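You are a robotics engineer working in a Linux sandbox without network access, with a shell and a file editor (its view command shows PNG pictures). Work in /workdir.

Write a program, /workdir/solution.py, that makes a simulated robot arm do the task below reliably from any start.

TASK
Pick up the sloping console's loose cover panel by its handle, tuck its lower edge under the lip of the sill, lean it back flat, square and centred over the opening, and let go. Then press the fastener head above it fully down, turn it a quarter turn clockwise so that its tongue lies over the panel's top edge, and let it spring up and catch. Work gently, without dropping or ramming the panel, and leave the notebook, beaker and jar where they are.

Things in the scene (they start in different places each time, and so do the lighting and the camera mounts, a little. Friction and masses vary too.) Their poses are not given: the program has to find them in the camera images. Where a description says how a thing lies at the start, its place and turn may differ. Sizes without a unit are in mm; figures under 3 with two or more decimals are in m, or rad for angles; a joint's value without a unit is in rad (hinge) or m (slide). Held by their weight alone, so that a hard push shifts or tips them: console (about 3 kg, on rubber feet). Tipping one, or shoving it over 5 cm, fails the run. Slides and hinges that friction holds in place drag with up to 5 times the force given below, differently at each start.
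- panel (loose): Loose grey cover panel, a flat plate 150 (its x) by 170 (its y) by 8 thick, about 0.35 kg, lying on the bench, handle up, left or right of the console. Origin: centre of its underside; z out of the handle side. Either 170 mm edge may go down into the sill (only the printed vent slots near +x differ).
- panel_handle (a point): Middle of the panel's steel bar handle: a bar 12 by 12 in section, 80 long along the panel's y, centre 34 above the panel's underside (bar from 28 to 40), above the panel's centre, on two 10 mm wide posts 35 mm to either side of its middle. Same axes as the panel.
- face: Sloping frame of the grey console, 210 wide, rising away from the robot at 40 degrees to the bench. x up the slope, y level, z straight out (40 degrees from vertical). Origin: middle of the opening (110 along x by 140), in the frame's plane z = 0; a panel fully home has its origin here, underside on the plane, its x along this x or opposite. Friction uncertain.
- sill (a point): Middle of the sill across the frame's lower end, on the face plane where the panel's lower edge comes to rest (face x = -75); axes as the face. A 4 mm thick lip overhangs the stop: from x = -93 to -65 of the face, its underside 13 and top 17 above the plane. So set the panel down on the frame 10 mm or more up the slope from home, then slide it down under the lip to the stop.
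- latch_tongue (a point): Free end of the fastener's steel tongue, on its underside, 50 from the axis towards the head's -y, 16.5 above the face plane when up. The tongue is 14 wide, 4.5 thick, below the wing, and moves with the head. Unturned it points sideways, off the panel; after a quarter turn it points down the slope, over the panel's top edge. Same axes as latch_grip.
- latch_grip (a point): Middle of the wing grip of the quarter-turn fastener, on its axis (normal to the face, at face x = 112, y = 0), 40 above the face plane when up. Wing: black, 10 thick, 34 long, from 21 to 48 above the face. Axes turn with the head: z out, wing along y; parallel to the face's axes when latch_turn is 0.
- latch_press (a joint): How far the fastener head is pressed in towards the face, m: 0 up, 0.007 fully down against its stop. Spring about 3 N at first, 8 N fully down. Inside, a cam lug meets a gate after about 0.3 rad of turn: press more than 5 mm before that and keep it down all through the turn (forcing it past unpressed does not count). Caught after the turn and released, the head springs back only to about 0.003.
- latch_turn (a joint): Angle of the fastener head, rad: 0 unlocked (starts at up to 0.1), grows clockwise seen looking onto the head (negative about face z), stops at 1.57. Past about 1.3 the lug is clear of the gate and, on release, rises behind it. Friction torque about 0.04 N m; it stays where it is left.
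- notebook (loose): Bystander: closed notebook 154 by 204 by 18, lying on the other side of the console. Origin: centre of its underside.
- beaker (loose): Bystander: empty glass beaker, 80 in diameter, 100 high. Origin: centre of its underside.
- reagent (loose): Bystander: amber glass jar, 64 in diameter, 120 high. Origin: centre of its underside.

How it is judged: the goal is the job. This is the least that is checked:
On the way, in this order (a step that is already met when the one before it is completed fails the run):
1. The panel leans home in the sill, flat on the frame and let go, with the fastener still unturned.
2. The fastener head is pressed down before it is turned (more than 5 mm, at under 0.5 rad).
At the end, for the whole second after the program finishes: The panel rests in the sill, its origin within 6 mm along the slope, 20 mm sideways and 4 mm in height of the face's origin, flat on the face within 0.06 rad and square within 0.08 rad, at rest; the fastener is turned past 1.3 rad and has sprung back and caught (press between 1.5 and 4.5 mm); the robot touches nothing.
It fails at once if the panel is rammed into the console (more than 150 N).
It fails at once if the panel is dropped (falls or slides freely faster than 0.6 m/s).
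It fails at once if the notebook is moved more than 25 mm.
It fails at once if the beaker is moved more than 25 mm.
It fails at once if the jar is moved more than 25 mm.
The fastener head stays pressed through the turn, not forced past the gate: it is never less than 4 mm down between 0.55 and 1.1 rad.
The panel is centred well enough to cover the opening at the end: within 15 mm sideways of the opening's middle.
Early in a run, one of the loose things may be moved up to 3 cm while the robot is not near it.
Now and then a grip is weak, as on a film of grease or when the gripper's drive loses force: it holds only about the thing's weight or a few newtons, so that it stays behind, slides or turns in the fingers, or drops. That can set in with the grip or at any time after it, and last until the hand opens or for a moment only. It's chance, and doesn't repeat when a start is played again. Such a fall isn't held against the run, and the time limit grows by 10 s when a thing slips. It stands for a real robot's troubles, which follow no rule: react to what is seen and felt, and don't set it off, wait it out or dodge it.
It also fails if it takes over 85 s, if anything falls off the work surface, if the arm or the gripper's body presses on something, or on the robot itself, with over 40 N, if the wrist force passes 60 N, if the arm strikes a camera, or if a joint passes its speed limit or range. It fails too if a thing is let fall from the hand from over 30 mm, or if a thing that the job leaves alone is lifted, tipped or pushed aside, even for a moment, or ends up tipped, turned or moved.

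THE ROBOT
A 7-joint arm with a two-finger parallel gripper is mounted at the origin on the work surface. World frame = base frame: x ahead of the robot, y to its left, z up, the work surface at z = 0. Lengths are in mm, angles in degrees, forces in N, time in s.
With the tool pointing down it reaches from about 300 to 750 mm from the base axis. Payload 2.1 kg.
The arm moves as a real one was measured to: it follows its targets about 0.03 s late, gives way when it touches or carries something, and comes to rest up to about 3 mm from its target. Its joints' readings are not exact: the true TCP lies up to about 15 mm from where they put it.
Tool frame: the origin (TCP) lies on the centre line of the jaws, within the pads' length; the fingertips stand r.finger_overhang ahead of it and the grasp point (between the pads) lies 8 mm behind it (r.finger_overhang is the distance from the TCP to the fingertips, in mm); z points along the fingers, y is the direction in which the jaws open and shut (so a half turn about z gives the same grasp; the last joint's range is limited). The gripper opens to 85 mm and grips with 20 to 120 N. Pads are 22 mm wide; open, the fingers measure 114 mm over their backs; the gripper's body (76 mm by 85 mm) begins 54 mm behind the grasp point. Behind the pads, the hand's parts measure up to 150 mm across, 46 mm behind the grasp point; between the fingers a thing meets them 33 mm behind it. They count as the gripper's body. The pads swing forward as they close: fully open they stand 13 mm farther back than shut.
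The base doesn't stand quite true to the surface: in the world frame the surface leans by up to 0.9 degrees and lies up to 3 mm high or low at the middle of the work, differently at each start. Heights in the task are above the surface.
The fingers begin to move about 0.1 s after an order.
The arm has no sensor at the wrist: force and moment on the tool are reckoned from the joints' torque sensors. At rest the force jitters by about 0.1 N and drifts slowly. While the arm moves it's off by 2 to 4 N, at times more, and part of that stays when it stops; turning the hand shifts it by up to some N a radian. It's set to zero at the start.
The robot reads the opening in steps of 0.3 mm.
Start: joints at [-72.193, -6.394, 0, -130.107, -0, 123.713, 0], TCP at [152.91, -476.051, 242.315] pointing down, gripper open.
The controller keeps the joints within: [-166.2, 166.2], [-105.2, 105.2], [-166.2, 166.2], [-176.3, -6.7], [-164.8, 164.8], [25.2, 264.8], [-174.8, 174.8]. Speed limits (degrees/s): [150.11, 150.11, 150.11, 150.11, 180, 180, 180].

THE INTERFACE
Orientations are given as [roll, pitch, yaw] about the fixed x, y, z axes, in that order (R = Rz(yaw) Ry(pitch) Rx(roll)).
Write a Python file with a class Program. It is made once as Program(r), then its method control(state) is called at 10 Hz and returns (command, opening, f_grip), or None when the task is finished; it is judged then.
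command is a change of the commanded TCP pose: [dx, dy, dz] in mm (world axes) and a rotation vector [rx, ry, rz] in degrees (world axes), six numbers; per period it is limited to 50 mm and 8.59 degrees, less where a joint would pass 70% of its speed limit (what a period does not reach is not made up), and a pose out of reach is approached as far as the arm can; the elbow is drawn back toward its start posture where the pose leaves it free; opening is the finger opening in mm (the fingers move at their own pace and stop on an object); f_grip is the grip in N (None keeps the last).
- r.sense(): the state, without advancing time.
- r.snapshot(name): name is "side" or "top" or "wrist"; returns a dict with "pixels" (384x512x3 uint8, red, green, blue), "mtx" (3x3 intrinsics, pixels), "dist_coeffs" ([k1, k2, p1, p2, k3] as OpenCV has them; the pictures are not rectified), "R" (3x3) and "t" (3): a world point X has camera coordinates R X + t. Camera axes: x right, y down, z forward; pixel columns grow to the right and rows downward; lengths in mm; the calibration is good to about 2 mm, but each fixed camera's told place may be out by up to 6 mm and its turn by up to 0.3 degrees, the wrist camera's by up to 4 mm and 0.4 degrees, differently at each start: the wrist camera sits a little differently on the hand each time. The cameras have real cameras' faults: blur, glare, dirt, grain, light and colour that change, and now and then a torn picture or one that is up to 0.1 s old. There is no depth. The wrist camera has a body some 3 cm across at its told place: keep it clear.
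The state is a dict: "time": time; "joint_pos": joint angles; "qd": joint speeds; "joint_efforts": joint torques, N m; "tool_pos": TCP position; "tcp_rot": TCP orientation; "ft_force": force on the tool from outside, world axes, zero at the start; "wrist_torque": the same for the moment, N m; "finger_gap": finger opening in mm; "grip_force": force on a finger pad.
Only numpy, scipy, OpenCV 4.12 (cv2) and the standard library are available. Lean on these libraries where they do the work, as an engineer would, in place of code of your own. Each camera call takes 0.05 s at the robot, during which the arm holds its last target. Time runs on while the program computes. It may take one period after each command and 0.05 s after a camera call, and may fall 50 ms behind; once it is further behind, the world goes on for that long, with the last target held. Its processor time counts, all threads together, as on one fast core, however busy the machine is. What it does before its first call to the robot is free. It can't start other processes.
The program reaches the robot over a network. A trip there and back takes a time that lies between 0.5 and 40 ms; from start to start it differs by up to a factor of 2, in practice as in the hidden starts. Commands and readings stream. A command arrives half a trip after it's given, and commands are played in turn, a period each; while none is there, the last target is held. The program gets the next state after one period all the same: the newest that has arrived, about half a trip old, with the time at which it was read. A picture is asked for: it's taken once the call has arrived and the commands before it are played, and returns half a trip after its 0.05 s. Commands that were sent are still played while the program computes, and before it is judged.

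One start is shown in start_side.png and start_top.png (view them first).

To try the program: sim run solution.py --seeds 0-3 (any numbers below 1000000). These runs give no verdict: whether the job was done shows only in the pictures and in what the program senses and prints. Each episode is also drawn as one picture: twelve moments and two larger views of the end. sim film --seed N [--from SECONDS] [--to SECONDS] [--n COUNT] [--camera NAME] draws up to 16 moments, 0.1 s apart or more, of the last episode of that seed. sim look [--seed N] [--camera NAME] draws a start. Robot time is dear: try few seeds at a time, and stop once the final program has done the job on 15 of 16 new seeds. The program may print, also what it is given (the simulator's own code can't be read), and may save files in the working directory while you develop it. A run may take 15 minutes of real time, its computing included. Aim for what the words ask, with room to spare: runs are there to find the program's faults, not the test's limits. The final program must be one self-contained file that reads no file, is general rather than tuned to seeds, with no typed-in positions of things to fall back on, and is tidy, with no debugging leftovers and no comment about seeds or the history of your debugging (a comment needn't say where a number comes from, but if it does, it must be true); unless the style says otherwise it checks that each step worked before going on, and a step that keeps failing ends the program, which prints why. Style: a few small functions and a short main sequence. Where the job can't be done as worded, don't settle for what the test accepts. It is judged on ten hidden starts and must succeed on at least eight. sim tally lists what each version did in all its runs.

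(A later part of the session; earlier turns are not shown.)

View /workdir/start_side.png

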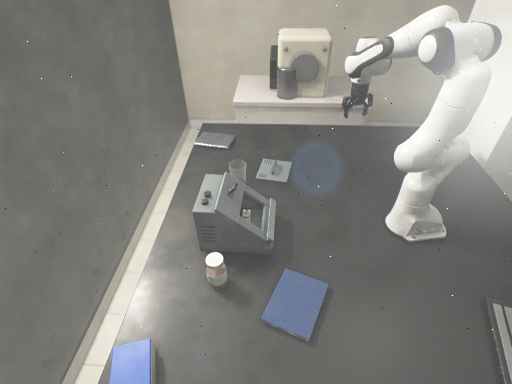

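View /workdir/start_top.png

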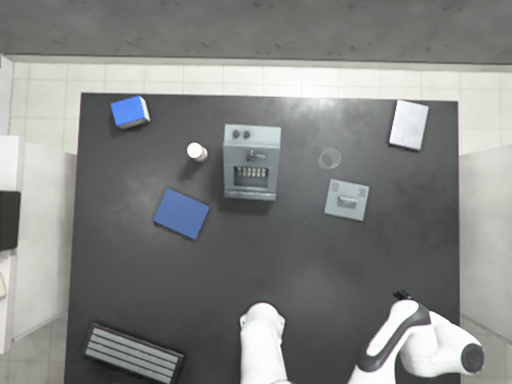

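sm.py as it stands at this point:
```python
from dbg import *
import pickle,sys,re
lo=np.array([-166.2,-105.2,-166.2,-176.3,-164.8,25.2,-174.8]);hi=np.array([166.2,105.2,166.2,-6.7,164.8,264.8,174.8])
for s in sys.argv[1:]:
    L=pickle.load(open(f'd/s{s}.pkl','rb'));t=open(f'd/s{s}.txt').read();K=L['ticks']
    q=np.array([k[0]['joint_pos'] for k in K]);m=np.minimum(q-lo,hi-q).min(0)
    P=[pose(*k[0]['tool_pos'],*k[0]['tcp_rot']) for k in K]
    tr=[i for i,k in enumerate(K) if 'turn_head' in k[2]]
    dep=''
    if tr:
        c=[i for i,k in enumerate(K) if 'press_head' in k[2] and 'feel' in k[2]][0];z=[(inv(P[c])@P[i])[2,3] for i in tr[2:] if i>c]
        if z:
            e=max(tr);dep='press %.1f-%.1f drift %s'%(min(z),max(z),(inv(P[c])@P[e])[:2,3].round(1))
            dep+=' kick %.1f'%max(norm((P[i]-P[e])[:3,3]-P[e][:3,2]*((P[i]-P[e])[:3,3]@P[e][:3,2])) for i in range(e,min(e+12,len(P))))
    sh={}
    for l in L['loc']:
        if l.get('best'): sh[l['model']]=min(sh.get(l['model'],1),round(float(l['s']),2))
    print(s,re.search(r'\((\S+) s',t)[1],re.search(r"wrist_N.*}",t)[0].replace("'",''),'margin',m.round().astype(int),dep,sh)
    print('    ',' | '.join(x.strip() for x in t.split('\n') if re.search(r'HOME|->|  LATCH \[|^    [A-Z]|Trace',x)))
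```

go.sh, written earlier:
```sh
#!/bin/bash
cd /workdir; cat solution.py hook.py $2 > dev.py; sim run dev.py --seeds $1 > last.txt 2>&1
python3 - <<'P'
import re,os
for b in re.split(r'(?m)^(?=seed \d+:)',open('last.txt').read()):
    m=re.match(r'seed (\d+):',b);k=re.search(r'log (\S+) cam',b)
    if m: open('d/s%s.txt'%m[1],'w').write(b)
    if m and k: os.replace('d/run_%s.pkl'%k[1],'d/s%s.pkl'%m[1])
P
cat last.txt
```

```bash
cd /workdir; cat last.txt | tail -40; echo ----; cat d/s18.txt | tail -30; echo ---; python3 sm.py 19; ls -t pics | head
```

```bash
cd /workdir; cat -n solution.py | sed -n 1,470p
```

```bash
cd /workdir; cat -n solution.py | sed -n 470,900p; cat hook.py; cat go.sh
```

```text
    5.5 survey_panel q [  20   13    5 -140   63  213 -123]
       10.3 PANEL k 3 0.92 [471.  421.6   9.9   0.4  -0.8   3.6] 
    The console has moved: measuring it again.
       12.3 PANEL k 4 0.89 [471.5 424.    8.6   0.8  -0.4   3.7] 
    12.3 survey_console q [  28   27   15 -108   -9  134  -46]
       16.8 CONSOLE k 6 0.62 [609.9  59.2 137.1   0.5 -40.4 -14.6] 
    16.8 survey_panel q [   5   11   24 -144   67  217 -125]
       21.7 PANEL k 7 0.91 [471.1 421.6   9.9   0.5  -0.8   3.6] 
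       23.8 PANEL k 8 0.87 [471.3 424.1   9.5   0.9  -1.6   3.6] 
    23.8 grasp_panel q [  31   26   12 -108   -7  134  -47]
    26.8 bring_from_bench q [  39   32    3 -111   -4  145  -49]
       27.8 PANEL k 9 0.95 [471.5 425.   26.2   0.7  -1.    3.5] in hand [  1.9   2.2  27.  179.9  -0.6  90.2]
       32.6 PANEL k 10 0.83 [591.9  63.7 186.6   0.4 -50.2 -14. ] in hand [   2.3    1.8   26.3 -179.9    0.1   90.1]
    32.6 touch_frame q [   8   11   19 -144   64  217 -122]
    36.0 tuck_edge q [  33   17  -10 -143   52  214 -108]
        tuck_edge -> [-77.   -1.1]
    39.9 seat_panel q [  45   18  -21 -148   46  215  -98]
    42.5 withdraw q [  67   20  -47 -142   52  193 -104]
    43.7 inspect_face q [ 102   22  -80 -148   49  186  -97]
       HOME [-0.3 -0.5 -1.  -0.  -0.9 -0.1] True
       45.7 FRAME k 11 0.79 [605.4  57.6 130.6   0.8 -40.3 -14.5] 
       45.7 PANEL k 11 0.91 [605.7  57.  129.6   0.8 -41.2 -14.6] 
    45.7 lock_panel q [ 110   22  -85 -146   70  191  -26]
       47.6 FRAME k 12 0.65 [605.2  57.6 130.8   0.7 -40.5 -14.4] 
    47.6 straddle_wing q [  93   26  -83 -134   41  172   -5]
       49.8 LATCH k 13 0.55 [689.7  40.6 204.3   0.1 -40.5 -13.5] 
       LATCH [113.2   4.6  -0.    0.    0.    0.7]
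    51.4 press_head q [  68   17  -64 -133   -7  179  -59]
    53.9 turn_head q [  60   17  -57 -132   -9  180  -57]
    57.4 let_head_rise q [  66   21  -59 -131   15  180   14]
    58.5 withdraw q [  69   19  -63 -132    7  179   20]
       LATCH [112.8   2.1  -3.    0.    0.  -86.6]
    Done: the panel is home and the fastener is locked.
       59.8 LATCH k 14 0.56 [ 690.7   37.9  201.8   40.5   -1.6 -101.4] 
    log 64_6038 cam [-1.  -1.9  0. ]
seed 0 drawn, picture: /workdir/pics/film_46_0.png
seed 17 drawn, picture: /workdir/pics/film_46_17.png
seed 18 drawn, picture: /workdir/pics/film_46_18.png
seed 19 drawn, picture: /workdir/pics/film_46_19.png
4 run
----
    42.2 put_down q [  39   20  -23 -143   38  217  -96]
    43.4 withdraw q [  39   21  -23 -143   37  217  -95]
    44.8 inspect_face q [  45   13  -24 -149   46  218 -103]
       HOME [ 0.4 11.8 -1.  -0.1 -0.7 -0. ] False
    The panel lies on the face, but not home.
       46.7 FRAME k 11 0.71 [638.3  13.8 140.6   0.3 -41.3 -13.7] 
       46.7 PANEL k 11 0.84 [642.   25.  140.1   0.3 -41.9 -13.7] 
    46.7 bring_from_face q [  38    6  -16 -138   78  205  -51]
       50.1 PANEL k 12 0.83 [636.1  24.8 140.9  -1.3 -38.2 -13.2] 
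    50.1 grasp_panel q [ -30   10   52 -127  106  210 -175]
    53.1 bring_from_face q [ -23   27   46 -121   91  216 -167]
       56.4 PANEL k 13 0.72 [623.8  19.5 188.1   1.1 -50.1 -13.8] in hand [   4.9   -0.    26.  -179.2   -0.9   90. ]
    56.4 touch_frame q [ -11   13   30 -143   55  216 -123]
    59.4 tuck_edge q [  19   17   -3 -142   43  215 -107]
        tuck_edge -> [-80.5   8.2]
    63.6 seat_panel q [  32   17  -16 -148   36  217  -96]
    66.1 withdraw q [  48   17  -34 -141   45  197 -106]
    67.3 inspect_face q [  87   15  -69 -145   59  192 -115]
       HOME [ 0.7 -4.6 -1.  -0.  -0.1  0. ] True
       69.2 FRAME k 14 0.79 [638.3  14.3 138.8   0.6 -41.3 -13.6] 
       69.2 PANEL k 14 0.79 [638.3   9.6 138.5   0.5 -41.4 -13.6] 
    69.2 lock_panel q [  63    6  -43 -141   70  203  -41]
       72.3 FRAME k 15 0.58 [635.7   9.6 138.8  -0.1 -41.2 -13.1] 
    72.3 straddle_wing q [ -12   21   28  -99  128  213 -118]
       74.5 LATCH k 16 0.67 [717.  -11.4 212.2   3.  -41.1 -17.8] 
       LATCH [111.6  -2.1  -0.   -0.   -0.   -3.5]
    76.2 press_head q [-18  28  36 -97 117 214 -18]
    80.0 turn_head q [-20  32  40 -96 111 217 -14]
    83.3 let_head_rise q [-17  31  36 -95 115 216  70]
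    84.6 withdraw q [-20  30  40 -96 113 217  71]
---
19 61.45 wrist_N: 22.14, joint_speed: 0.76} margin [56 70 75 13 90 46 48] press 12.4-12.8 drift [-0.3  1.2] kick 1.3 {'CONSOLE': 0.62, 'PANEL': 0.83, 'FRAME': 0.65, 'LATCH': 0.55}
     The console has moved: measuring it again. | tuck_edge -> [-77.   -1.1] | HOME [-0.3 -0.5 -1.  -0.  -0.9 -0.1] True | LATCH [113.2   4.6  -0.    0.    0.    0.7] | LATCH [112.8   2.1  -3.    0.    0.  -86.6] | Done: the panel is home and the fastener is locked.
film_46_19.png
film_46_18.png
film_46_17.png
film_46_0.png
part_2_14.png
part_1_10.png
part_0_14.png
film_42_16.png
film_42_15.png
film_42_14.png
```

```text
     1	"""Fit the console's cover panel under the sill and lock it with the quarter-turn fastener.
     2	
     3	The fixed cameras find things roughly. The wrist camera measures them from close by, by
     4	fitting edge models, and the contacts are made by feel. Steps that move the arm are
     5	generators, which yield one command per control period. Units: mm, degrees, N, s.
     6	"""
     7	from contextlib import suppress
     8	
     9	import cv2
    10	import numpy as np
    11	from numpy.linalg import inv, norm
    12	from scipy import fft
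    13	from scipy.ndimage import uniform_filter1d
    14	from scipy.optimize import least_squares
    15	from scipy.spatial.transform import Rotation, Slerp
    16	
    17	cv2.setNumThreads(1)
    18	
    19	PERIOD = 0.1
    20	JOINT_SPEEDS = np.array([150, 150, 150, 150, 180, 180, 180])
    21	TRIES = 4
    22	
    23	SLOPE = 40.0
    24	FACE_HEIGHT = 130.0     # of the face's origin above the bench
    25	SILL_X = -75.0
    26	LATCH_X = 112.0
    27	HANDLE_TCP = 26.0       # TCP above the panel's underside: the bar is at the grasp point
    28	WING_TCP = 38.0         # TCP above the face: the fingertips are just above the tongue
    29	SET_DOWN_X = -53.0      # the lower edge lands here: clear of the lip, the top edge of the wing
    30	TUCK_TILT = 10.0        # top edge raised while the lower edge goes under the lip
    31	TILT_RADIUS = 585.0     # for a face further off than this, the hand tilts that much earlier
    32	GRIP_FLEX = 0.35        # mm per N that the held panel's edge gives way
    33	PRESS_FORCE = 16.0      # twice the fastener's spring at its stop
    34	
    35	
    36	class StepFailed(Exception):
    37	    """A step did not work; the message says how."""
    38	
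    39	
    40	class NotSeen(StepFailed):
    41	    """A thing is not in the picture where it was looked for."""
    42	
    43	
    44	# ---------------------------------------------------------------- poses
    45	
    46	def pose(x=0.0, y=0.0, z=0.0, roll=0.0, pitch=0.0, yaw=0.0):
    47	    T = np.eye(4)
    48	    T[:3, :3] = Rotation.from_euler("xyz", [roll, pitch, yaw], degrees=True).as_matrix()
    49	    T[:3, 3] = x, y, z
    50	    return T
    51	
    52	
    53	def twist(v):
    54	    """Pose from a translation and a rotation vector."""
    55	    T = np.eye(4)
    56	    T[:3, :3] = cv2.Rodrigues(np.radians(v[3:]))[0]
    57	    T[:3, 3] = v[:3]
    58	    return T
    59	
    60	
    61	def change(A, B):
    62	    """Translation and rotation vector, in world axes, that take pose A to pose B."""
    63	    turn = Rotation.from_matrix(B[:3, :3] @ A[:3, :3].T)
    64	    return np.r_[B[:3, 3] - A[:3, 3], turn.as_rotvec(degrees=True)]
    65	
    66	
    67	def apply(T, points):
    68	    return points @ T[:3, :3].T + T[:3, 3]
    69	
    70	
    71	def shifted(T, offset):
    72	    return pose(*offset) @ T
    73	
    74	
    75	def hand_at(x, y, z, yaw):
    76	    """Tool pose with the fingers pointing along -z."""
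    77	    return pose(x, y, z, roll=180, yaw=yaw)
    78	
    79	
    80	def heading(v):
    81	    return np.degrees(np.arctan2(v[1], v[0]))
    82	
    83	
    84	def wrap(angle, span=360.0):
    85	    return (angle + span / 2) % span - span / 2
    86	
    87	
    88	def tilt(T):
    89	    return np.degrees(np.arccos(np.clip(T[2, 2], -1, 1)))
    90	
    91	
    92	# ---------------------------------------------------------------- edge models
    93	
    94	def outline(x0, x1, y0, y1, z, sign=0):
    95	    """Edges of a rectangle; sign is +1 if it is brighter inside, -1 if darker, 0 if unknown."""
    96	    c = [(x0, y0, z), (x1, y0, z), (x1, y1, z), (x0, y1, z)]
    97	    return [(c[i], c[(i + 1) % 4], sign) for i in range(4)]
    98	
    99	
   100	def hidden(eye, points, boxes):
   101	    """Which points lie behind one of the boxes (x0, x1, y0, y1, z0, z1), seen from the eye."""
   102	    boxes = np.array(boxes, float).reshape(-1, 1, 3, 2) + [0.3, -0.3]
   103	    t = (boxes - eye[:, None]) / (points - eye + 1e-9)[:, :, None]
   104	    enter, leave = t.min(3).max(2), t.max(3).min(2)
   105	    return ((enter < leave) & (enter < 1) & (leave > 0)).any(0)
   106	
   107	
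   108	class Model:
   109	    """Points along an object's edges, and the boxes of its own that can hide them."""
   110	
   111	    def __init__(self, edges, boxes, spacing=5.0):
   112	        points, along, signs = [], [], []
   113	        for a, b, sign in edges:
   114	            a, b = np.array(a, float), np.array(b, float)
   115	            n = int(norm(b - a) / spacing)
   116	            points += [a + (b - a) * (i + 0.5) / n for i in range(n)]
   117	            along += [(b - a) / norm(b - a)] * n
   118	            signs += [sign] * n
   119	        self.points, self.along, self.signs = np.array(points), np.array(along), np.array(signs)
   120	        self.boxes = boxes
   121	
   122	
   123	PLATE_EDGES = outline(-75, 75, -85, 85, 8, +1) + outline(-6, 6, -40, 40, 40)
   124	VENT_EDGES = [edge for x in (30, 40, 50, 60) for y in (-60, 60)
   125	              for edge in outline(x - 2, x + 2, y - 15, y + 15, 8, -1)]
   126	HANDLE_BOXES = [(-6, 6, -40, 40, 28, 40), (-5, 5, -40, -30, 8, 28), (-5, 5, 30, 40, 8, 28)]
   127	PLATE = Model(PLATE_EDGES, HANDLE_BOXES)
   128	PANEL = Model(PLATE_EDGES + VENT_EDGES, HANDLE_BOXES)
   129	
   130	WING_EDGES = (outline(-5, 5, -17, 17, 48, -1) + outline(-5, 5, -17, 17, 21, -1)
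   131	              + [((x, y, 21), (x, y, 48), 0) for x in (-5, 5) for y in (-17, 17)])
   132	TONGUE_EDGES = [((-7, -17, 21), (-7, -50, 21), 0), ((-7, -50, 21), (7, -50, 21), 0),
   133	                ((7, -50, 21), (7, -17, 21), 0)]
   134	LATCH = Model(WING_EDGES + TONGUE_EDGES, [(-5, 5, -17, 17, 21, 48)], spacing=2.0)
   135	
   136	# The frame's top edge (142) and the opening's upper rim (52) are where they show in pictures.
   137	FRAME_EDGES = (outline(-93, -65, -105, 105, 17) + outline(-65, 142, -105, 105, 0)[:3]
   138	               + 2 * [(np.add(a, (LATCH_X, 0, 0)), np.add(b, (LATCH_X, 0, 0)), sign)
   139	                      for a, b, sign in WING_EDGES])
   140	CONSOLE_BOXES = [(-93, -65, -105, 105, 13, 17), (LATCH_X - 5, LATCH_X + 5, -17, 17, 21, 48)]
   141	FRAME = Model(FRAME_EDGES, CONSOLE_BOXES)
   142	CONSOLE = Model(FRAME_EDGES + outline(-55, 52, -70, 70, 0, -1), CONSOLE_BOXES)
   143	
   144	
   145	def finger_boxes(gap):
   146	    """Boxes, in the tool frame, that cover the gripper in the wrist camera's picture."""
   147	    a, tip = gap / 2 - 3, 15 - 13 * gap / 85
   148	    return [(-14, 14, a, a + 20, -120, tip), (-14, 14, -a - 20, -a, -120, tip),
   149	            (-16, 16, a, a + 45, -120, tip - 38), (-16, 16, -a - 45, -a, -120, tip - 38),
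   150	            (-16, 16, -80, 80, -120, -64)]
   151	
   152	
   153	# ---------------------------------------------------------------- vision
   154	
   155	class View:
   156	    """Undistorted log brightness of the median of some shots, and the camera's pose."""
   157	
   158	    def __init__(self, shots):
   159	        shot = shots[-1]
   160	        grey = np.median([cv2.cvtColor(s["pixels"], cv2.COLOR_RGB2GRAY) for s in shots], axis=0)
   161	        self.K = np.array(shot["mtx"], float)
   162	        maps = cv2.initUndistortRectifyMap(self.K, np.array(shot["dist_coeffs"], float), None,
   163	                                           self.K, grey.shape[::-1], cv2.CV_32FC1)
   164	        self.image = cv2.remap(np.log(grey + 30).astype(np.float32), *maps, cv2.INTER_LINEAR,
   165	                               borderMode=cv2.BORDER_REPLICATE)
   166	        self.camera = np.eye(4)
   167	        self.camera[:3, :3] = np.transpose(shot["R"])
   168	        self.camera[:3, 3] = -self.camera[:3, :3] @ shot["t"]
   169	        self.in_the_way = []        # (pose, boxes) of other things that hide edges
   170	
   171	    def project(self, points):
   172	        p = (points - self.camera[:3, 3]) @ self.camera[:3, :3] @ self.K.T
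   173	        return p[..., :2] / p[..., 2:]
   174	
   175	    def visible(self, model, T):
   176	        points = apply(T, model.points)
   177	        pixels = self.project(points)
   178	        ok = ((pixels > 4) & (pixels < np.array(self.image.shape[::-1]) - 5)).all(1)
   179	        for frame, boxes in [(T, model.boxes)] + self.in_the_way:
   180	            ok &= ~hidden(apply(inv(frame), self.camera[:3, 3]), apply(inv(frame), points), boxes)
   181	        return ok
   182	
   183	
   184	def edge_channels(d):
   185	    """The directions d with their sign and without it, as four channels."""
   186	    x, y = d[..., 0], d[..., 1]
   187	    return np.stack([x, y, x * x - y * y, 2 * x * y], axis=-1).astype(np.float32)
   188	
   189	
   190	def search(view, model, plane, reach, yaws, cell, mount=np.eye(4), skip=()):
   191	    """Slide and turn a model (standing at mount) over a plane; the best score and pose.
   192	
   193	    The picture is warped onto the plane, in cells of the given size, and its edge directions
   194	    are correlated with those that the model would show at the plane's origin. Places near
   195	    the points in skip are left out."""
   196	    half = int(1.25 * norm(apply(mount, model.points), axis=1).max() / cell) + 2
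   197	    nx, ny = (int(r / cell) + half for r in reach)
   198	    to_plane = np.array([[cell, 0, -nx * cell], [0, cell, -ny * cell], [0, 0, 0], [0, 0, 1]])
   199	    H = view.K @ (inv(view.camera) @ plane)[:3] @ to_plane
   200	    flat = cv2.warpPerspective(cv2.GaussianBlur(view.image, (0, 0), 0.8), H,
   201	                               (2 * nx + 1, 2 * ny + 1), borderMode=cv2.BORDER_REPLICATE,
   202	                               flags=cv2.INTER_LINEAR | cv2.WARP_INVERSE_MAP)
   203	    gradient = np.dstack([cv2.Sobel(flat, -1, 1, 0), cv2.Sobel(flat, -1, 0, 1)]) / 8
   204	    size = norm(gradient, axis=2, keepdims=True) + 1e-6
   205	    field = cv2.GaussianBlur(edge_channels(gradient / size) * size / (size + 0.03), (0, 0), 0.7)
   206	    shape = [fft.next_fast_len(n, real=True) for n in flat.shape]
   207	    spectrum = fft.rfft2(field.transpose(2, 0, 1), shape)
   208	    scores = []
   209	    for yaw in yaws:
   210	        T = plane @ pose(yaw=yaw) @ mount
   211	        ok = view.visible(model, T)
   212	        a, b = (cv2.perspectiveTransform(view.project(apply(T, p))[None], inv(H))[0][ok]
   213	                for p in (model.points, model.points + model.along))
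   214	        inward = (b - a)[:, ::-1] * [-1, 1] / norm(b - a, axis=1, keepdims=True)
   215	        sign = model.signs[ok, None] / 2
   216	        weights = edge_channels(inward) * np.hstack([sign, sign, 1 - abs(sign), 1 - abs(sign)])
   217	        cols, rows = np.clip(np.rint(a - [nx, ny]).astype(int) + half, 0, 2 * half).T
   218	        template = np.zeros((4, 2 * half + 1, 2 * half + 1), np.float32)
   219	        np.add.at(template, (slice(None), rows, cols), weights.T / max(ok.sum(), len(ok) / 2))
   220	        score = fft.irfft2((spectrum * fft.rfft2(template, shape).conj()).sum(0), shape)
   221	        scores.append(score[:2 * (ny - half) + 1, :2 * (nx - half) + 1])
   222	    scores = np.array(scores)
   223	    y, x = cell * np.mgrid[half - ny:ny - half + 1, half - nx:nx - half + 1]
   224	    for px, py, _ in apply(inv(plane), np.reshape(skip, (-1, 3))):
   225	        scores[:, np.hypot(x - px, y - py) < 130] = 0
   226	    k, row, col = np.unravel_index(scores.argmax(), scores.shape)
   227	    return scores[k, row, col], plane @ pose(x[row, col], y[row, col], yaw=yaws[k]) @ mount
   228	
   229	
   230	def find_edges(view, model, T, ok, radius):
   231	    """Look across the chosen model points for the picture's edges, up to radius pixels away.
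   232	
   233	    Returns the model points that have an edge, and that edge's pixels and normals."""
   234	    points, signs = model.points[ok], model.signs[ok, None]
   235	    pixels = view.project(apply(T, points))
   236	    along = view.project(apply(T, points + model.along[ok])) - pixels
   237	    along /= norm(along, axis=1, keepdims=True)
   238	    inward = along[:, ::-1] * [1, -1]
   239	    steps = np.arange(-radius - 1.5, radius + 1.6, 0.5)
   240	    line = pixels[:, None] + steps[:, None] * inward[:, None]
   241	    profile = np.mean([cv2.remap(view.image, (line + k * along[:, None]).astype(np.float32), None,
   242	                                 cv2.INTER_LINEAR, borderMode=cv2.BORDER_REPLICATE)
   243	                       for k in range(-2, 3)], axis=0)
   244	    rise = profile[:, 4:] - profile[:, :-4]
   245	    rise = np.abs(rise) * np.where(rise * signs < 0, 0.3, 1.0)
   246	    left, mid, right, steps = rise[:, :-2], rise[:, 1:-1], rise[:, 2:], steps[3:-3]
   247	    merit = mid * (mid >= left) * (mid > right) * np.exp(-(steps / radius) ** 2)
   248	    best = np.arange(len(points)), merit.argmax(1)
   249	    subpixel = 0.25 * (left - right)[best] / np.minimum((left - 2 * mid + right)[best], -1e-6)
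   250	    pixels = pixels + (steps[best[1]] + subpixel)[:, None] * inward
   251	    keep = merit[best] > 0.025
   252	    return points[keep], pixels[keep], inward[keep]
   253	
   254	
   255	def edge_loss(z):
   256	    """Cauchy loss on the edge residuals, plain squares on the last six (the prior)."""
   257	    rho = np.array([np.log1p(z), 1 / (1 + z), np.zeros_like(z)])
   258	    rho[:, -6:] = z[-6:], np.ones(6), np.zeros(6)
   259	    return rho
   260	
   261	
   262	def fit(view, model, guess, slack, radii=(4.5, 3, 2)):
   263	    """Refine a pose on the picture's edges; slack says how loosely it is held to the guess.
   264	
   265	    Returns the share of the visible edge points that agree with the pose, and the pose."""
   266	    v = np.zeros(6)
   267	    for radius in radii:
   268	        ok = view.visible(model, guess @ twist(v))
   269	        if ok.sum() < 20:
   270	            return 0.0, guess
   271	        points, pixels, normals = find_edges(view, model, guess @ twist(v), ok, radius)
   272	
   273	        def misfit(v):
   274	            gaps = ((view.project(apply(guess @ twist(v), points)) - pixels) * normals).sum(1)
   275	            return np.r_[gaps, v / slack]
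   276	
   277	        v = least_squares(misfit, v, loss=edge_loss, f_scale=radius / 4, max_nfev=6).x
   278	    return (np.abs(misfit(v)[:-6]) < 0.8).sum() / ok.sum(), guess @ twist(v)
   279	
   280	
   281	def locate(name, view, model, planes, reach, yaws, slack, cell=2.5, least=0.5):
   282	    """Search for a model about some guessed poses and refine the best matches."""
   283	    matches = [search(view, model, plane, (reach, reach), yaws, cell) for plane in planes]
   284	    matches.sort(key=lambda match: -match[0])
   285	    share, T = max((fit(view, model, T, slack) for _, T in matches[:3]), key=lambda f: f[0])
   286	    if share < least:
   287	        raise NotSeen(f"the {name} is not seen (only {share:.0%} of its edges)")
   288	    return T
   289	
   290	
   291	def at_heights(T, heights):
   292	    return [T @ pose(z=z) for z in heights]
   293	
   294	
   295	def both_ways(yaws):
   296	    return np.r_[yaws, np.add(yaws, 180)]
   297	
   298	
   299	def locate_face(view, model, guess, reach):
   300	    """The console's face, within reach of the guess."""
   301	    planes = at_heights(guess, np.linspace(-0.5, 0.5, 1 + round(reach / 7)) * reach)
   302	    _, face = max((search(view, model, plane, (reach, reach), (-2, 0, 2), 2.5) for plane in planes),
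   303	                  key=lambda match: match[0])
   304	    return locate("console", view, model, at_heights(face, (-6, -3, 0, 3, 6)), 8, (-1, 0, 1),
   305	                  (5, 5, 5, 0.3, 0.3, 1), cell=1.5, least=0.4)
   306	
   307	
   308	def locate_panel(view, guess, reach, turn):
   309	    """The panel, lying about parallel to the guess, within reach and turn of it."""
   310	    yaws = np.arange(-turn, turn + 1, 4)
   311	    _, rough = search(view, PLATE, guess, (reach, reach), yaws, 3)
   312	    return locate("panel", view, PANEL, at_heights(rough, (-8, 0, 8)), 10, both_ways((-2, 0, 2)),
   313	                  (8, 8, 8, 1, 1, 2), cell=2, least=0.58)
   314	
   315	
   316	def locate_held_panel(view, guess):
   317	    """The panel in the hand, where it may have slid or swung about the jaws' axis."""
   318	    share, T = fit(view, PANEL, guess, (5, 5, 5, 2, 2, 2))
   319	    if share > 0.7:
   320	        return T
   321	    swung = [guess @ pose(z=34, roll=roll) @ pose(z=z - 34)
   322	             for roll in (-14, -7, 0, 7, 14) for z in (0, -8, -16)]
   323	    return locate("panel in the hand", view, PANEL, swung, 16, (0,), (8, 8, 8, 5, 5, 3), cell=2)
   324	
   325	
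   326	def locate_latch(view, face, turns):
   327	    """The fastener's head; turns are the clockwise angles to try."""
   328	    return locate("fastener", view, LATCH, [face @ pose(LATCH_X)], 14, np.negative(turns),
   329	                  (4, 4, 0.3, 0.02, 0.02, 3), cell=1, least=0.3)
   330	
   331	
   332	def turn_of(latch, face):
   333	    return -heading((inv(face) @ latch)[:3, 0])
   334	
   335	
   336	# ---------------------------------------------------------------- the arm
   337	
   338	def smooth_path(poses, speed, turn_rate, step):
   339	    """Poses every step seconds along the waypoints, with corners and ends rounded off."""
   340	    legs = [change(a, b) for a, b in zip(poses, poses[1:])]
   341	    times = np.cumsum([0] + [max(norm(d[:3]) / speed, norm(d[3:]) / turn_rate, step) for d in legs])
   342	    t = np.clip(np.arange(-0.2, times[-1] + 0.2 + step, step), 0, times[-1])
   343	    poses = np.array(poses)
   344	    path = np.tile(np.eye(4), (len(t), 1, 1))
   345	    path[:, :3, :3] = Slerp(times, Rotation.from_matrix(poses[:, :3, :3]))(t).as_matrix()
   346	    path[:, :3, 3] = np.transpose([np.interp(t, times, p) for p in poses[:, :3, 3].T])
   347	    path = uniform_filter1d(path, int(0.4 / step) | 1, axis=0, mode="nearest")
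   348	    u, _, vt = np.linalg.svd(path[:, :3, :3])
   349	    path[:, :3, :3] = u @ vt
   350	    return path
   351	
   352	
   353	class Arm:
   354	    """Motion, touch and sight, on top of the robot's interface."""
   355	
   356	    def __init__(self, robot):
   357	        self.robot = robot
   358	        self.state = robot.sense()
   359	        self.goal = self.tcp                # the commanded TCP pose
   360	        self.opening, self.grip = 85.0, 40.0
   361	        self.holding = False                # whether the fingers should have something
   362	        self.camera_error = np.zeros(3)     # true less told place of the wrist camera, tool axes
   363	
   364	    @property
   365	    def tcp(self):
   366	        return pose(*self.state["tool_pos"], *self.state["tcp_rot"])
   367	
   368	    @property
   369	    def force(self):
   370	        return np.array(self.state["ft_force"])
   371	
   372	    def look(self, camera="wrist"):
   373	        view = View([self.robot.snapshot(camera) for _ in range(3)])
   374	        if camera == "wrist":
   375	            view.in_the_way.append((self.tcp, finger_boxes(self.state["finger_gap"])))
   376	        return view
   377	
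   378	    def aimed(self, target):
   379	        """The pose that truly brings the fingers to a target that the wrist camera saw."""
   380	        return target @ pose(*self.camera_error)
   381	
   382	    def step(self, goal):
   383	        command, self.goal = change(self.goal, goal), goal
   384	        yield command, self.opening, self.grip
   385	        if self.holding and self.state["finger_gap"] < 5:
   386	            self.holding = False
   387	            raise StepFailed("it slipped out of the fingers")
   388	
   389	    def wait(self, periods):
   390	        for _ in range(periods):
   391	            yield from self.step(self.goal)
   392	
   393	    def settle(self):
   394	        yield from self.wait(1)
   395	        for _ in range(8):
   396	            before = self.tcp
   397	            yield from self.wait(1)
   398	            drift = change(before, self.tcp)
   399	            if norm(drift[:3]) < 0.3 and norm(drift[3:]) < 0.1:
   400	                return
   401	
   402	    def follow(self, waypoints, speed, turn_rate):
   403	        """Run along the waypoints, slowing down where a joint gets fast."""
   404	        path = smooth_path([self.goal, *waypoints], speed, turn_rate, PERIOD / 10)
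   405	        index, paces, start_force = 0.0, [1.0, 1.0], self.force
   406	        while index < len(path) - 1:
   407	            load = np.max(np.abs(self.state["qd"]) / JOINT_SPEEDS) + 1e-3
   408	            paces.append(np.clip(min(paces[-1] + 0.15, paces[-2] * 0.5 / load), 0.1, 1.0))
   409	            index = min(index + 10 * paces[-1], len(path) - 1)
   410	            yield from self.step(path[round(index)])
   411	            if norm(self.force - start_force) > 30:
   412	                yield from self.step(path[max(round(index) - 30, 0)])
   413	                raise StepFailed("the arm ran into something")
   414	
   415	    def move(self, *waypoints, speed=320.0, turn_rate=70.0, within=4.0):
   416	        """Move through free space, and make up what the controller cut short."""
   417	        for _ in range(TRIES):
   418	            yield from self.follow(waypoints, speed, turn_rate)
   419	            yield from self.settle()
   420	            self.goal, waypoints = self.tcp, waypoints[-1:]
   421	            miss = change(self.tcp, waypoints[0])
   422	            if norm(miss[:3]) < within and norm(miss[3:]) < 0.5 + within / 4:
   423	                return
   424	            speed, turn_rate = min(speed, 100.0), min(turn_rate, 30.0)
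   425	        raise StepFailed(f"the arm stays {norm(miss[:3]):.0f} mm from its target")
   426	
   427	    def feel(self, direction, distance, force, speed):
   428	        """Advance, slower as the push builds up, until it reaches this force; whether it did."""
   429	        zero, push = self.force, 0.0
   430	        while distance > 0:
   431	            stride = speed * PERIOD * np.clip(1.2 - push / force, 0.4, 1.0)
   432	            distance -= stride
   433	            yield from self.step(shifted(self.goal, direction * stride))
   434	            if (zero - self.force) @ direction > force:
   435	                yield from self.wait(2)         # the force is reckoned better at rest
   436	            push = (zero - self.force) @ direction
   437	            if push > force:
   438	                return True
   439	        return False
   440	
   441	    def relax(self, share):
   442	        """The arm is springy: take this share of its push off what it touches."""
   443	        give = (self.tcp - self.goal)[:3, 3] * share
   444	        for _ in range(3):
   445	            yield from self.step(shifted(self.goal, give / 3))
   446	        yield from self.wait(2)
   447	
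   448	    def close(self, width, grip):
   449	        """Grip something this wide."""
   450	        self.opening, self.grip = 0.0, grip
   451	        yield from self.wait(3)
   452	        for _ in range(15):
   453	            before = self.state["finger_gap"]
   454	            yield from self.wait(1)
   455	            if before - self.state["finger_gap"] < 0.2 and self.state["grip_force"] > grip / 2:
   456	                break
   457	        gap, held = self.state["finger_gap"], self.state["grip_force"]
   458	        if abs(gap - width) > 3 or held < grip / 3:
   459	            raise StepFailed(f"bad grip: the fingers stopped at {gap:.1f} mm with {held:.0f} N")
   460	        self.holding = True
   461	
   462	    def release(self, opening=40.0):
   463	        self.holding, self.opening = False, opening
   464	        for _ in range(12):
   465	            yield from self.wait(1)
   466	            if self.state["finger_gap"] > opening - 5:
   467	                return
   468	
   469	    def withdraw(self, distance):
   470	        """Let go and draw the hand straight back."""
```

```text
   470	        """Let go and draw the hand straight back."""
   471	        yield from self.release()
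   472	        yield from self.move(self.goal @ pose(z=-distance), speed=150.0, within=15.0)
   473	
   474	
   475	# ---------------------------------------------------------------- the console
   476	
   477	def spot_console(arm):
   478	    """Rough pose of the face, from a fixed camera."""
   479	    for camera in ("top", "side"):
   480	        view = arm.look(camera)
   481	        score, face = search(view, CONSOLE, pose(570, 0, FACE_HEIGHT), (200, 250),
   482	                             np.arange(-36, 37, 3), 4, mount=pose(pitch=-SLOPE))
   483	        if score > 0.3:
   484	            return spot_console_near(view, face)
   485	    raise NotSeen("no fixed camera sees the console")
   486	
   487	
   488	def spot_console_near(view, face):
   489	    """The face's pose in a fixed camera's view, or the given pose if the view is blocked."""
   490	    score, found = search(view, CONSOLE, levelled(face) @ pose(z=FACE_HEIGHT), (45, 45),
   491	                          np.arange(-4, 5), 2, mount=pose(pitch=-SLOPE))
   492	    return found if score > 0.2 else face
   493	
   494	
   495	def levelled(face):
   496	    """The frame on the bench below the face's origin, x pointing into the console."""
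   497	    return pose(*face[:2, 3], yaw=heading(face[:3, 0]))
   498	
   499	
   500	def hand_yaw(face):
   501	    """Which way round the hand lies over the face, so that the last joint stays in range."""
   502	    return -90.0 if heading(face[:3, 0]) > heading(face[:3, 3]) else 90.0
   503	
   504	
   505	def edge_at(face, x, z, lean):
   506	    """Pose of a panel with its lower edge at (x, z) on the face and its top edge leant out."""
   507	    return face @ pose(x, 0, z, pitch=-lean) @ pose(-SILL_X)
   508	
   509	
   510	def radial(T):
   511	    """The pose T, turned about the vertical so that its x points away from the base."""
   512	    place = pose(*T[:3, 3])
   513	    return place @ pose(yaw=heading(T[:3, 3]) - heading(T[:3, 0])) @ inv(place) @ T
   514	
   515	
   516	def way_in(face, grip):
   517	    """Hand poses from before the console to just over the face; grip is the hand on the panel.
   518	
   519	    The wrist is straight, and so singular, at about the face's slope. To keep it from flipping
   520	    there, the hand tilts near the base and in the arm's own plane, and then turns to the face."""
   521	    back = -levelled(face)[:3, 0] * max(norm(face[:2, 3]) - TILT_RADIUS, 0)
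   522	    panel = [radial(shifted(levelled(face) @ pose(-165, 0, 195), 0.7 * back)),
   523	             radial(shifted(edge_at(face, SET_DOWN_X, 62, TUCK_TILT), back)),
   524	             edge_at(face, SET_DOWN_X, 55, TUCK_TILT), edge_at(face, SET_DOWN_X, 35, TUCK_TILT)]
   525	    return [T @ grip for T in panel]
   526	
   527	
   528	def is_over_face(arm, face):
   529	    x, y, _ = (inv(levelled(face)) @ arm.tcp)[:3, 3]
   530	    return x > -170 and abs(y) < 120
   531	
   532	
   533	def wrist_yaw(arm):
   534	    """The hand's yaw, counted so that turning to another does not cross the wrist's limit."""
   535	    azimuth = heading(arm.tcp[:3, 3])
   536	    return azimuth + wrap(heading(arm.tcp[:3, 0]) - azimuth)
   537	
   538	
   539	def hop(arm, place, yaw):
   540	    """Waypoints towards a place and a yaw, high above the things on the bench."""
   541	    start, end = np.r_[arm.tcp[:2, 3], wrist_yaw(arm)], np.r_[place[:2, 3], yaw]
   542	    height = min(130 + norm((end - start)[:2]), 250)
   543	    return [hand_at(x, y, height, turn) for x, y, turn in np.linspace(start, end, 7)[1::2]]
   544	
   545	
   546	def survey_console(arm, face, yaw):
   547	    """Measure the bare face from where the hand will bring the panel.
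   548	
   549	    The joints' errors are then much the same as when the panel is set down."""
   550	    path = way_in(face, hand_at(0, 0, HANDLE_TCP + 5, yaw))
   551	    yield from arm.move(*hop(arm, path[0], heading(path[0][:3, 3]) + yaw), *path, within=12.0)
   552	    for _ in range(TRIES - 1):
   553	        try:
   554	            return locate_face(arm.look(), CONSOLE, face, 55)
   555	        except NotSeen as why:
   556	            print(f"Looking again: {why}.")
   557	            yield from arm.move(arm.goal @ pose(-15, 0, -20), within=12.0)
   558	    return locate_face(arm.look(), CONSOLE, face, 55)
   559	
   560	
   561	def remeasure_face(view, face):
   562	    """The face as seen from a new posture of the arm, in which the joints' errors differ."""
   563	    try:
   564	        return locate_face(view, FRAME, face, 18)
   565	    except NotSeen as why:
   566	        print(f"Keeping to the last measurement: {why}.")
   567	        return face
   568	
   569	
   570	def inspect_face(arm, face):
   571	    """Look the face over; its pose, and the panel's, or None if the panel is not on it."""
   572	    arm.opening = 85.0
   573	    off_singularity = face @ pose(35, 0, 110, pitch=-8) @ hand_at(0, 0, 0, 0)
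   574	    yield from arm.move(off_singularity, speed=120.0, within=10.0)
   575	    view = arm.look()
   576	    face = remeasure_face(view, face)
   577	    view.in_the_way.append((face, CONSOLE_BOXES))
   578	    on_the_lip = edge_at(face, -90, 17, -6)
   579	    for guess, reach, turn in ((face, 25, 8), (on_the_lip, 60, 32)):
   580	        with suppress(NotSeen):
   581	            return face, locate_panel(view, guess, reach, turn)
   582	    return face, None
   583	
   584	
   585	# ---------------------------------------------------------------- the panel
   586	
   587	def spot_panel(arm, face, cameras, skip):
   588	    """Rough pose of the panel on the bench, away from the console and the points in skip."""
   589	    skip = [*skip, *apply(levelled(face), np.array([[0, 0, 0], [100, 0, 0]]))]
   590	    matches = []
   591	    for camera in cameras:
   592	        under_hand, whole_bench = (pose(*arm.tcp[:2, 3]), (150, 150)), (pose(450), (280, 600))
   593	        plane, reach = under_hand if camera == "wrist" else whole_bench
   594	        matches.append(search(arm.look(camera), PLATE, plane, reach, np.arange(-90, 90, 4), 4,
   595	                              skip=skip))
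   596	    return max(matches, key=lambda match: match[0])[1]
   597	
   598	
   599	def grasp_yaw(panel, liked):
   600	    """Of the two hand yaws across the handle, the nearer to liked that the wrist can reach."""
   601	    azimuth = heading(panel[:3, 3])
   602	    yaw = liked + wrap(heading(panel[:3, 1]) - liked, 180)
   603	    return yaw if abs(yaw - azimuth) < 150 else yaw - 180 * np.sign(yaw - azimuth)
   604	
   605	
   606	def survey_panel(arm, face, rough, yaw):
   607	    """Measure the panel on the bench, and stop above its handle.
   608	
   609	    It is seen with the hand turned two ways, which also shows where the camera truly sits."""
   610	    arm.opening = 85.0
   611	    if is_over_face(arm, face):
   612	        yield from arm.move(*way_in(face, hand_at(0, 0, HANDLE_TCP, yaw))[2::-1], within=30.0)
   613	    yaw = grasp_yaw(rough, heading(face[:3, 0]) + yaw)
   614	    aside = yaw - 70 * np.sign(yaw - heading(rough[:3, 3]))
   615	    yield from arm.move(*hop(arm, rough, aside), hand_at(*rough[:2, 3], 130, aside), within=15.0)
   616	    first, first_axes = locate_panel(arm.look(), rough, 70, 12), arm.tcp[:3, :3]
   617	    yaw += wrap(heading(first[:3, 1]) - yaw, 180)
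   618	    yield from arm.move(hand_at(*first[:3, 3] + [0, 0, 95], yaw))
   619	    panel, axes = locate_panel(arm.look(), first, 40, 8), arm.tcp[:3, :3]
   620	    error = np.r_[np.linalg.solve((axes - first_axes)[:2, :2], (first - panel)[:2, 3]), 0]
   621	    if norm(error) < 7:     # any more, and it is the panel that has moved
   622	        arm.camera_error = error
   623	    return panel
   624	
   625	
   626	def grasp_panel(arm, panel):
   627	    """Grip the handle from above; the panel's pose in the tool frame."""
   628	    yaw = 90 * np.sign(panel[:3, 1] @ arm.tcp[:3, 0])
   629	    arm.opening = 40.0
   630	    on_handle = arm.aimed(panel @ hand_at(0, 0, HANDLE_TCP, yaw))
   631	    yield from arm.move(on_handle @ pose(z=-45), speed=120.0, within=2.5)
   632	    yield from arm.move(on_handle, speed=70.0)
   633	    yield from arm.close(12, 80.0)
   634	    return inv(arm.tcp) @ panel
   635	
   636	
   637	def measure_hold(arm, held):
   638	    """The panel's pose in the tool frame as it is now."""
   639	    return inv(arm.tcp) @ locate_held_panel(arm.look(), arm.tcp @ held)
   640	
   641	
   642	def grip_on(held, yaw):
   643	    """Hand pose on a held panel whose x is taken to point up the slope."""
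   644	    return pose(yaw=0 if held[1, 0] * yaw > 0 else 180) @ inv(held)
   645	
   646	
   647	def bring_from_bench(arm, face, panel, yaw):
   648	    """Pick the panel up, carry it low round to the console's front and up over the face."""
   649	    gripped = yield from grasp_panel(arm, panel)
   650	    yield from arm.move(shifted(arm.goal, (0, 0, 20)), speed=60.0)
   651	    held = measure_hold(arm, gripped)
   652	    slip = change(gripped, held)
   653	    if slip[2] > 5 or norm(slip[3:]) > 5 or arm.state["grip_force"] < arm.grip / 2:
   654	        raise StepFailed("the fingers do not hold it firmly")
   655	    level = levelled(face)
   656	    x, y, z = (inv(level) @ arm.tcp)[:3, 3]
   657	    now = wrist_yaw(arm) - heading(face[:3, 0])
   658	    around = [hand_at(x, y, z + 25, now), hand_at(min(x, -215), y, z + 30, (3 * now + yaw) / 4),
   659	              hand_at(-215, 0.3 * y, z + 40, (now + 3 * yaw) / 4), hand_at(-210, 0, z + 70, yaw)]
   660	    yield from arm.move(*(level @ T for T in around), *way_in(face, grip_on(held, yaw)),
   661	                        speed=260.0, within=6.0)
   662	    return held
   663	
   664	
   665	def bring_from_face(arm, face, panel, yaw):
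   666	    """Pick up a panel that lies askew on the face, and hold it ready over the face again."""
   667	    yield from arm.move(face @ hand_at(20, 0, 110, yaw), speed=120.0)
   668	    panel = locate_panel(arm.look(), panel, 15, 0)
   669	    held = yield from grasp_panel(arm, panel)
   670	    x, _, z = (inv(face) @ panel)[:3, 3]
   671	    out_from_under_lip = max(15 - x, 0) if z < 5 else 0
   672	    free = shifted(arm.goal, face[:3, :3] @ [out_from_under_lip, 0, 1])
   673	    yield from arm.move(free, speed=30.0, within=8.0)
   674	    yield from arm.move(shifted(free, 30 * face[:3, 2]), way_in(face, grip_on(held, yaw))[-1],
   675	                        speed=60.0, turn_rate=25.0)
   676	    return held
   677	
   678	
   679	def lower_edge(arm, face, grip):
   680	    """Where the held panel's lower edge is, in the face's axes."""
   681	    return apply(inv(face) @ arm.tcp @ inv(grip), np.array([SILL_X, 0, 0]))
   682	
   683	
   684	def touch_frame(arm, face, grip, x):
   685	    """Lower the panel's edge at x until it meets something; the height at which it just touches."""
   686	    yield from arm.move(edge_at(face, x, 24, TUCK_TILT) @ grip, speed=50.0, turn_rate=20.0, within=2.5)
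   687	    zero, out = arm.force, face[:3, 2]
   688	    if not (yield from arm.feel(-out, 45, 5.5, 15.0)):
   689	        raise StepFailed("its edge did not meet the frame")
   690	    return lower_edge(arm, face, grip)[2] + GRIP_FLEX * (arm.force - zero) @ out
   691	
   692	
   693	def tuck_edge(arm, face, grip):
   694	    """Set the edge down and slide it under the lip to the sill; its place (x, z) there.
   695	
   696	    It slides just off the frame, so as not to catch on the opening's rim."""
   697	    for x, clearance in ((SET_DOWN_X, 1.5), (SET_DOWN_X + 6, 0.5), (SET_DOWN_X - 5, 3.0)):
   698	        floor = yield from touch_frame(arm, face, grip, x)
   699	        start = edge_at(face, x, floor + clearance, TUCK_TILT) @ grip
   700	        yield from arm.move(start, speed=40.0, within=2.5)
   701	        if floor > 10:
   702	            print(f"The panel met something {floor:.0f} mm above the frame.")
   703	            continue
   704	        stopped = yield from arm.feel(-face[:3, 0], x - SILL_X + 26, 10.0, 18.0)
   705	        yield from arm.relax(0.5)
   706	        sill = lower_edge(arm, face, grip)[0]
   707	        if stopped and sill < SILL_X + 6:
   708	            return sill, floor
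   709	        print(f"The panel's edge stopped {sill - SILL_X:.0f} mm before the sill.")
   710	        yield from arm.move(start, speed=40.0)
   711	    raise StepFailed("its edge does not go in to the sill")
   712	
   713	
   714	def seat_panel(arm, face, held, yaw):
   715	    """Tuck the lower edge under the lip, lean the panel back flat against the sill, let go."""
   716	    grip = grip_on(measure_hold(arm, held), yaw)
   717	    sill, floor = yield from tuck_edge(arm, face, grip)
   718	    leaning = [edge_at(face, sill - 3, floor - 1.5, lean) @ grip for lean in (TUCK_TILT / 2, 0)]
   719	    yield from arm.follow(leaning, 30.0, 10.0)
   720	    yield from arm.wait(2)
   721	    yield from arm.relax(0.3)
   722	    yield from arm.release()
   723	
   724	
   725	def put_down(arm, face):
   726	    """After a failed step, lower the panel until it rests, if it is still in the hand."""
   727	    down = -face[:3, 2] if is_over_face(arm, face) else np.array([0, 0, -1.0])
   728	    try:
   729	        yield from arm.settle()
   730	        if arm.holding:
   731	            yield from arm.feel(down, arm.tcp[2, 3] - 5, 7.0, 25.0)
   732	            yield from arm.relax(0.7)
   733	    except StepFailed as why:
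   734	        print(f"While putting the panel down: {why}.")
   735	
   736	
   737	def is_home(panel, face):
   738	    T = inv(face) @ panel
   739	    x, y, z = T[:3, 3]
   740	    return (abs(x) < 5 and abs(y) < 10 and abs(z) < 6 and tilt(T) < 4
   741	            and abs(wrap(heading(T[:3, 0]), 180)) < 3)
   742	
   743	
   744	def fit_panel(arm, spotted):
   745	    """Get the panel home, from wherever it comes to lie; the face's pose as last measured."""
   746	    yaw = hand_yaw(spotted)
   747	    rough, on_face, empty = spot_panel(arm, spotted, ["top"], []), None, []
   748	    face = yield from survey_console(arm, spotted, yaw)
   749	    for _ in range(TRIES):
   750	        try:
   751	            if on_face is None:
   752	                panel = yield from survey_panel(arm, face, rough, yaw)
   753	                before, spotted = spotted, spot_console_near(arm.look("top"), spotted)
   754	                if norm(change(before, spotted)[:3]) > 5:
   755	                    print("The console has moved: measuring it again.")
   756	                    face = yield from survey_console(arm, spotted, yaw)
   757	                    panel = yield from survey_panel(arm, face, panel, yaw)
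   758	                held = yield from bring_from_bench(arm, face, panel, yaw)
   759	            else:
   760	                held = yield from bring_from_face(arm, face, on_face, yaw)
   761	            yield from seat_panel(arm, face, held, yaw)
   762	        except StepFailed as why:
   763	            print(f"Panel: {why}.")
   764	            if isinstance(why, NotSeen) and not arm.holding:
   765	                empty = [rough[:3, 3]]
   766	            yield from put_down(arm, face)
   767	        yield from arm.withdraw(50)
   768	        on_face, cameras = None, ["top", "side", "wrist"]
   769	        if is_over_face(arm, face):
   770	            face, on_face = yield from inspect_face(arm, face)
   771	            cameras = ["top", "side"]
   772	        if on_face is None:
   773	            rough = spot_panel(arm, face, cameras, empty)
   774	        elif is_home(on_face, face):
   775	            return face
   776	        else:
   777	            print("The panel lies on the face, but not home.")
   778	    raise StepFailed(f"the panel is not home after {TRIES} tries")
   779	
   780	
   781	# ---------------------------------------------------------------- the fastener
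   782	
   783	def straddle_wing(arm, face, yaw, turn, higher):
   784	    """Measure the head from just above it and bring the fingers round its wing; its turn."""
   785	    arm.opening = 45.0
   786	    yield from arm.move(face @ hand_at(LATCH_X, 0, 75, yaw - turn), speed=120.0)
   787	    latch = locate_latch(arm.look(), face, turn + np.arange(-6, 10, 3))
   788	    arm.opening = 28.0
   789	    on_wing = arm.aimed(latch @ hand_at(0, 0, WING_TCP + higher, yaw))
   790	    yield from arm.move(on_wing @ pose(z=-30), on_wing, speed=50.0, within=2.0)
   791	    return turn_of(latch, face)
   792	
   793	
   794	def wing_lag(gap):
   795	    """Angle by which the wing (10 thick) lags when it has pried the pads (22 wide) apart."""
   796	    gap = max(gap, 10)
   797	    return np.degrees(np.arccos(10 / np.hypot(gap, 22)) - np.arctan2(22, gap))
   798	
   799	
   800	def press_head(arm, face):
   801	    """Push the head to its stop with the fingertips, either side of the wing, and grip the wing.
   802	
   803	    The tips bear on the hub, so keeping it down does not depend on the grip's friction.
   804	    Returns the force reading from before the contact."""
   805	    arm.opening, arm.grip = 11.0, 60.0
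   806	    yield from arm.wait(4)
   807	    out, zero, top = face[:3, 2], arm.force, arm.tcp
   808	    pressed = yield from arm.feel(-out, 36, PRESS_FORCE, 12.0)
   809	    depth = (top - arm.tcp)[:3, 3] @ out
   810	    if not pressed or depth < 6:
   811	        raise StepFailed(f"its head did not go down to the stop ({depth:.1f} mm)")
   812	    yield from arm.close(10, 60.0)
   813	    return zero
   814	
   815	
   816	def turn_head(arm, face, turn, zero):
   817	    """Turn the head home from where it stands, keeping up the push and giving way sideways."""
   818	    while (left := 90 + min(wing_lag(arm.state["finger_gap"]), 35) - turn) > 0.1:
   819	        force = face[:3, :3].T @ (arm.force - zero) - [0, 0, PRESS_FORCE + 2]
   820	        give = face[:3, :3] @ ((force - np.clip(force, -4, 4)) * [0.06, 0.06, 0.025])
   821	        turn += min(left, 3)
   822	        yield from arm.step(shifted(arm.goal, give) @ pose(yaw=min(left, 3)))
   823	    yield from arm.wait(4)
   824	
   825	
   826	def let_head_rise(arm):
   827	    """Slacken the grip and lift the fingertips off the head before opening wide."""
   828	    arm.holding, arm.opening = False, max(arm.opening, 12.0)
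   829	    yield from arm.follow([arm.tcp, arm.tcp @ pose(z=-10)], 20.0, 20.0)
   830	    yield from arm.withdraw(50)
   831	
   832	
   833	def lock_panel(arm, face):
   834	    """Press and turn the fastener until its tongue is seen to lie over the panel."""
   835	    yield from arm.move(face @ hand_at(LATCH_X, 0, 75, 0), speed=120.0)
   836	    face = remeasure_face(arm.look(), face)
   837	    yaw = 90.0 if arm.state["joint_pos"][6] > -45 else -90.0      # leaves the wrist room to turn
   838	    turn = 0.0
   839	    for attempt in range(TRIES):
   840	        try:
   841	            turn = yield from straddle_wing(arm, face, yaw, turn, 2 * attempt)
   842	            zero = yield from press_head(arm, face)
   843	            yield from turn_head(arm, face, turn, zero)
   844	        except StepFailed as why:
   845	            print(f"Fastener: {why}.")
   846	        yield from let_head_rise(arm)
   847	        turn = turn_of(locate_latch(arm.look(), face @ pose(z=-3), np.arange(0, 96, 3)), face)
   848	        if turn > 81:
   849	            return
   850	        print(f"The fastener stands at {turn:.0f} degrees.")
   851	    raise StepFailed(f"the fastener is not locked after {TRIES} tries")
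   852	
   853	
   854	# ---------------------------------------------------------------- the job
   855	
   856	def job(arm):
   857	    face = spot_console(arm)
   858	    face = yield from fit_panel(arm, face)
   859	    yield from lock_panel(arm, face)
   860	    print("Done: the panel is home and the fastener is locked.")
   861	
   862	
   863	class Program:
   864	    def __init__(self, r):
   865	        self.arm = Arm(r)
   866	        self.commands = job(self.arm)
   867	
   868	    def control(self, state):
   869	        self.arm.state = state
   870	        try:
   871	            return next(self.commands, None)
   872	        except StepFailed as why:
   873	            print(f"Giving up: {why}.")
   874	            return None

# ======== development logging ========
import pickle as _p, inspect as _i, traceback as _tb
np.set_printoptions(precision=1,suppress=True,linewidth=200)
_L={'ticks':[],'shots':[],'loc':[]};_A=[]
def _e(T): return np.r_[T[:3,3],Rotation.from_matrix(T[:3,:3]).as_euler('xyz',degrees=True)]
_vi=View.__init__
def _v(self,shots):
    _vi(self,shots);_L['shots'].append(shots);self.k=len(_L['shots'])-1
View.__init__=_v
_fit=fit
def fit(view,model,guess,*a,**k):
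    s,T=_fit(view,model,guess,*a,**k)
    name=[n for n,m in globals().items() if m is model][0]
    _L['loc'].append(dict(k=view.k,cam=view.camera.copy(),way=list(view.in_the_way),model=name,guess=guess,T=T,s=s,t=_A[0].state['time'],tcp=_A[0].tcp))
    return s,T
_ih=is_home
def is_home(p,f):
    print('   HOME',_e(inv(f)@p),_ih(p,f));return _ih(p,f)
_to=turn_of
def turn_of(l,f):
    print('   LATCH',_e(inv(f)@l));return _to(l,f)
def _wr(n):
    f=globals()[n]
    def g(*a):
        r=yield from f(*a);print('   ',n,'->',np.array(r));return r
    globals()[n]=g
_wr('tuck_edge')
_P=Program
class Program(_P):
    def __init__(s,r):
        _P.__init__(s,r);_L['side0']=r.snapshot('side');_A.append(s.arm);s.last=None;s.n=0
    def control(s,st):
        try: c=_P.control(s,st)
        except Exception: _tb.print_exc();c=None
        g=s.commands;names=[]
        while g is not None and hasattr(g,'gi_code'): names.append(g.gi_code.co_name);g=g.gi_yieldfrom
        new=_L['loc'][s.n:];s.n=len(_L['loc'])
        for m in dict.fromkeys(l['model'] for l in new):
            b=max((l for l in new if l['model']==m),key=lambda l:l['s']);b['best']=1
            print('   %.1f'%st['time'],m,'k',b['k'],'%.2f'%b['s'],_e(b['T']),'in hand %s'%_e(inv(b['tcp'])@b['T']) if s.arm.holding and m=='PANEL' else '')
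        top=[n for n in names if n not in('job','step','wait','settle','follow','move','feel','relax','close','release','g')]
        if top!=s.last and top: print('%.1f'%st['time'],top[-1],'q',np.round(st['joint_pos']).astype(int));s.last=top
        _L['ticks'].append((st,s.arm.goal,names))
        if c is None:
            _L['side1']=s.arm.robot.snapshot('side')
            k='%d_%d'%tuple(_L['shots'][0][0]['t'][:2]*10);print('log',k,'cam',s.arm.camera_error);_p.dump(_L,open('d/run_%s.pkl'%k,'wb'))
        return c
#!/bin/bash
cd /workdir; cat solution.py hook.py $2 > dev.py; sim run dev.py --seeds $1 > last.txt 2>&1
python3 - <<'P'
import re,os
for b in re.split(r'(?m)^(?=seed \d+:)',open('last.txt').read()):
    m=re.match(r'seed (\d+):',b);k=re.search(r'log (\S+) cam',b)
    if m: open('d/s%s.txt'%m[1],'w').write(b)
    if m and k: os.replace('d/run_%s.pkl'%k[1],'d/s%s.pkl'%m[1])
P
cat last.txt
```

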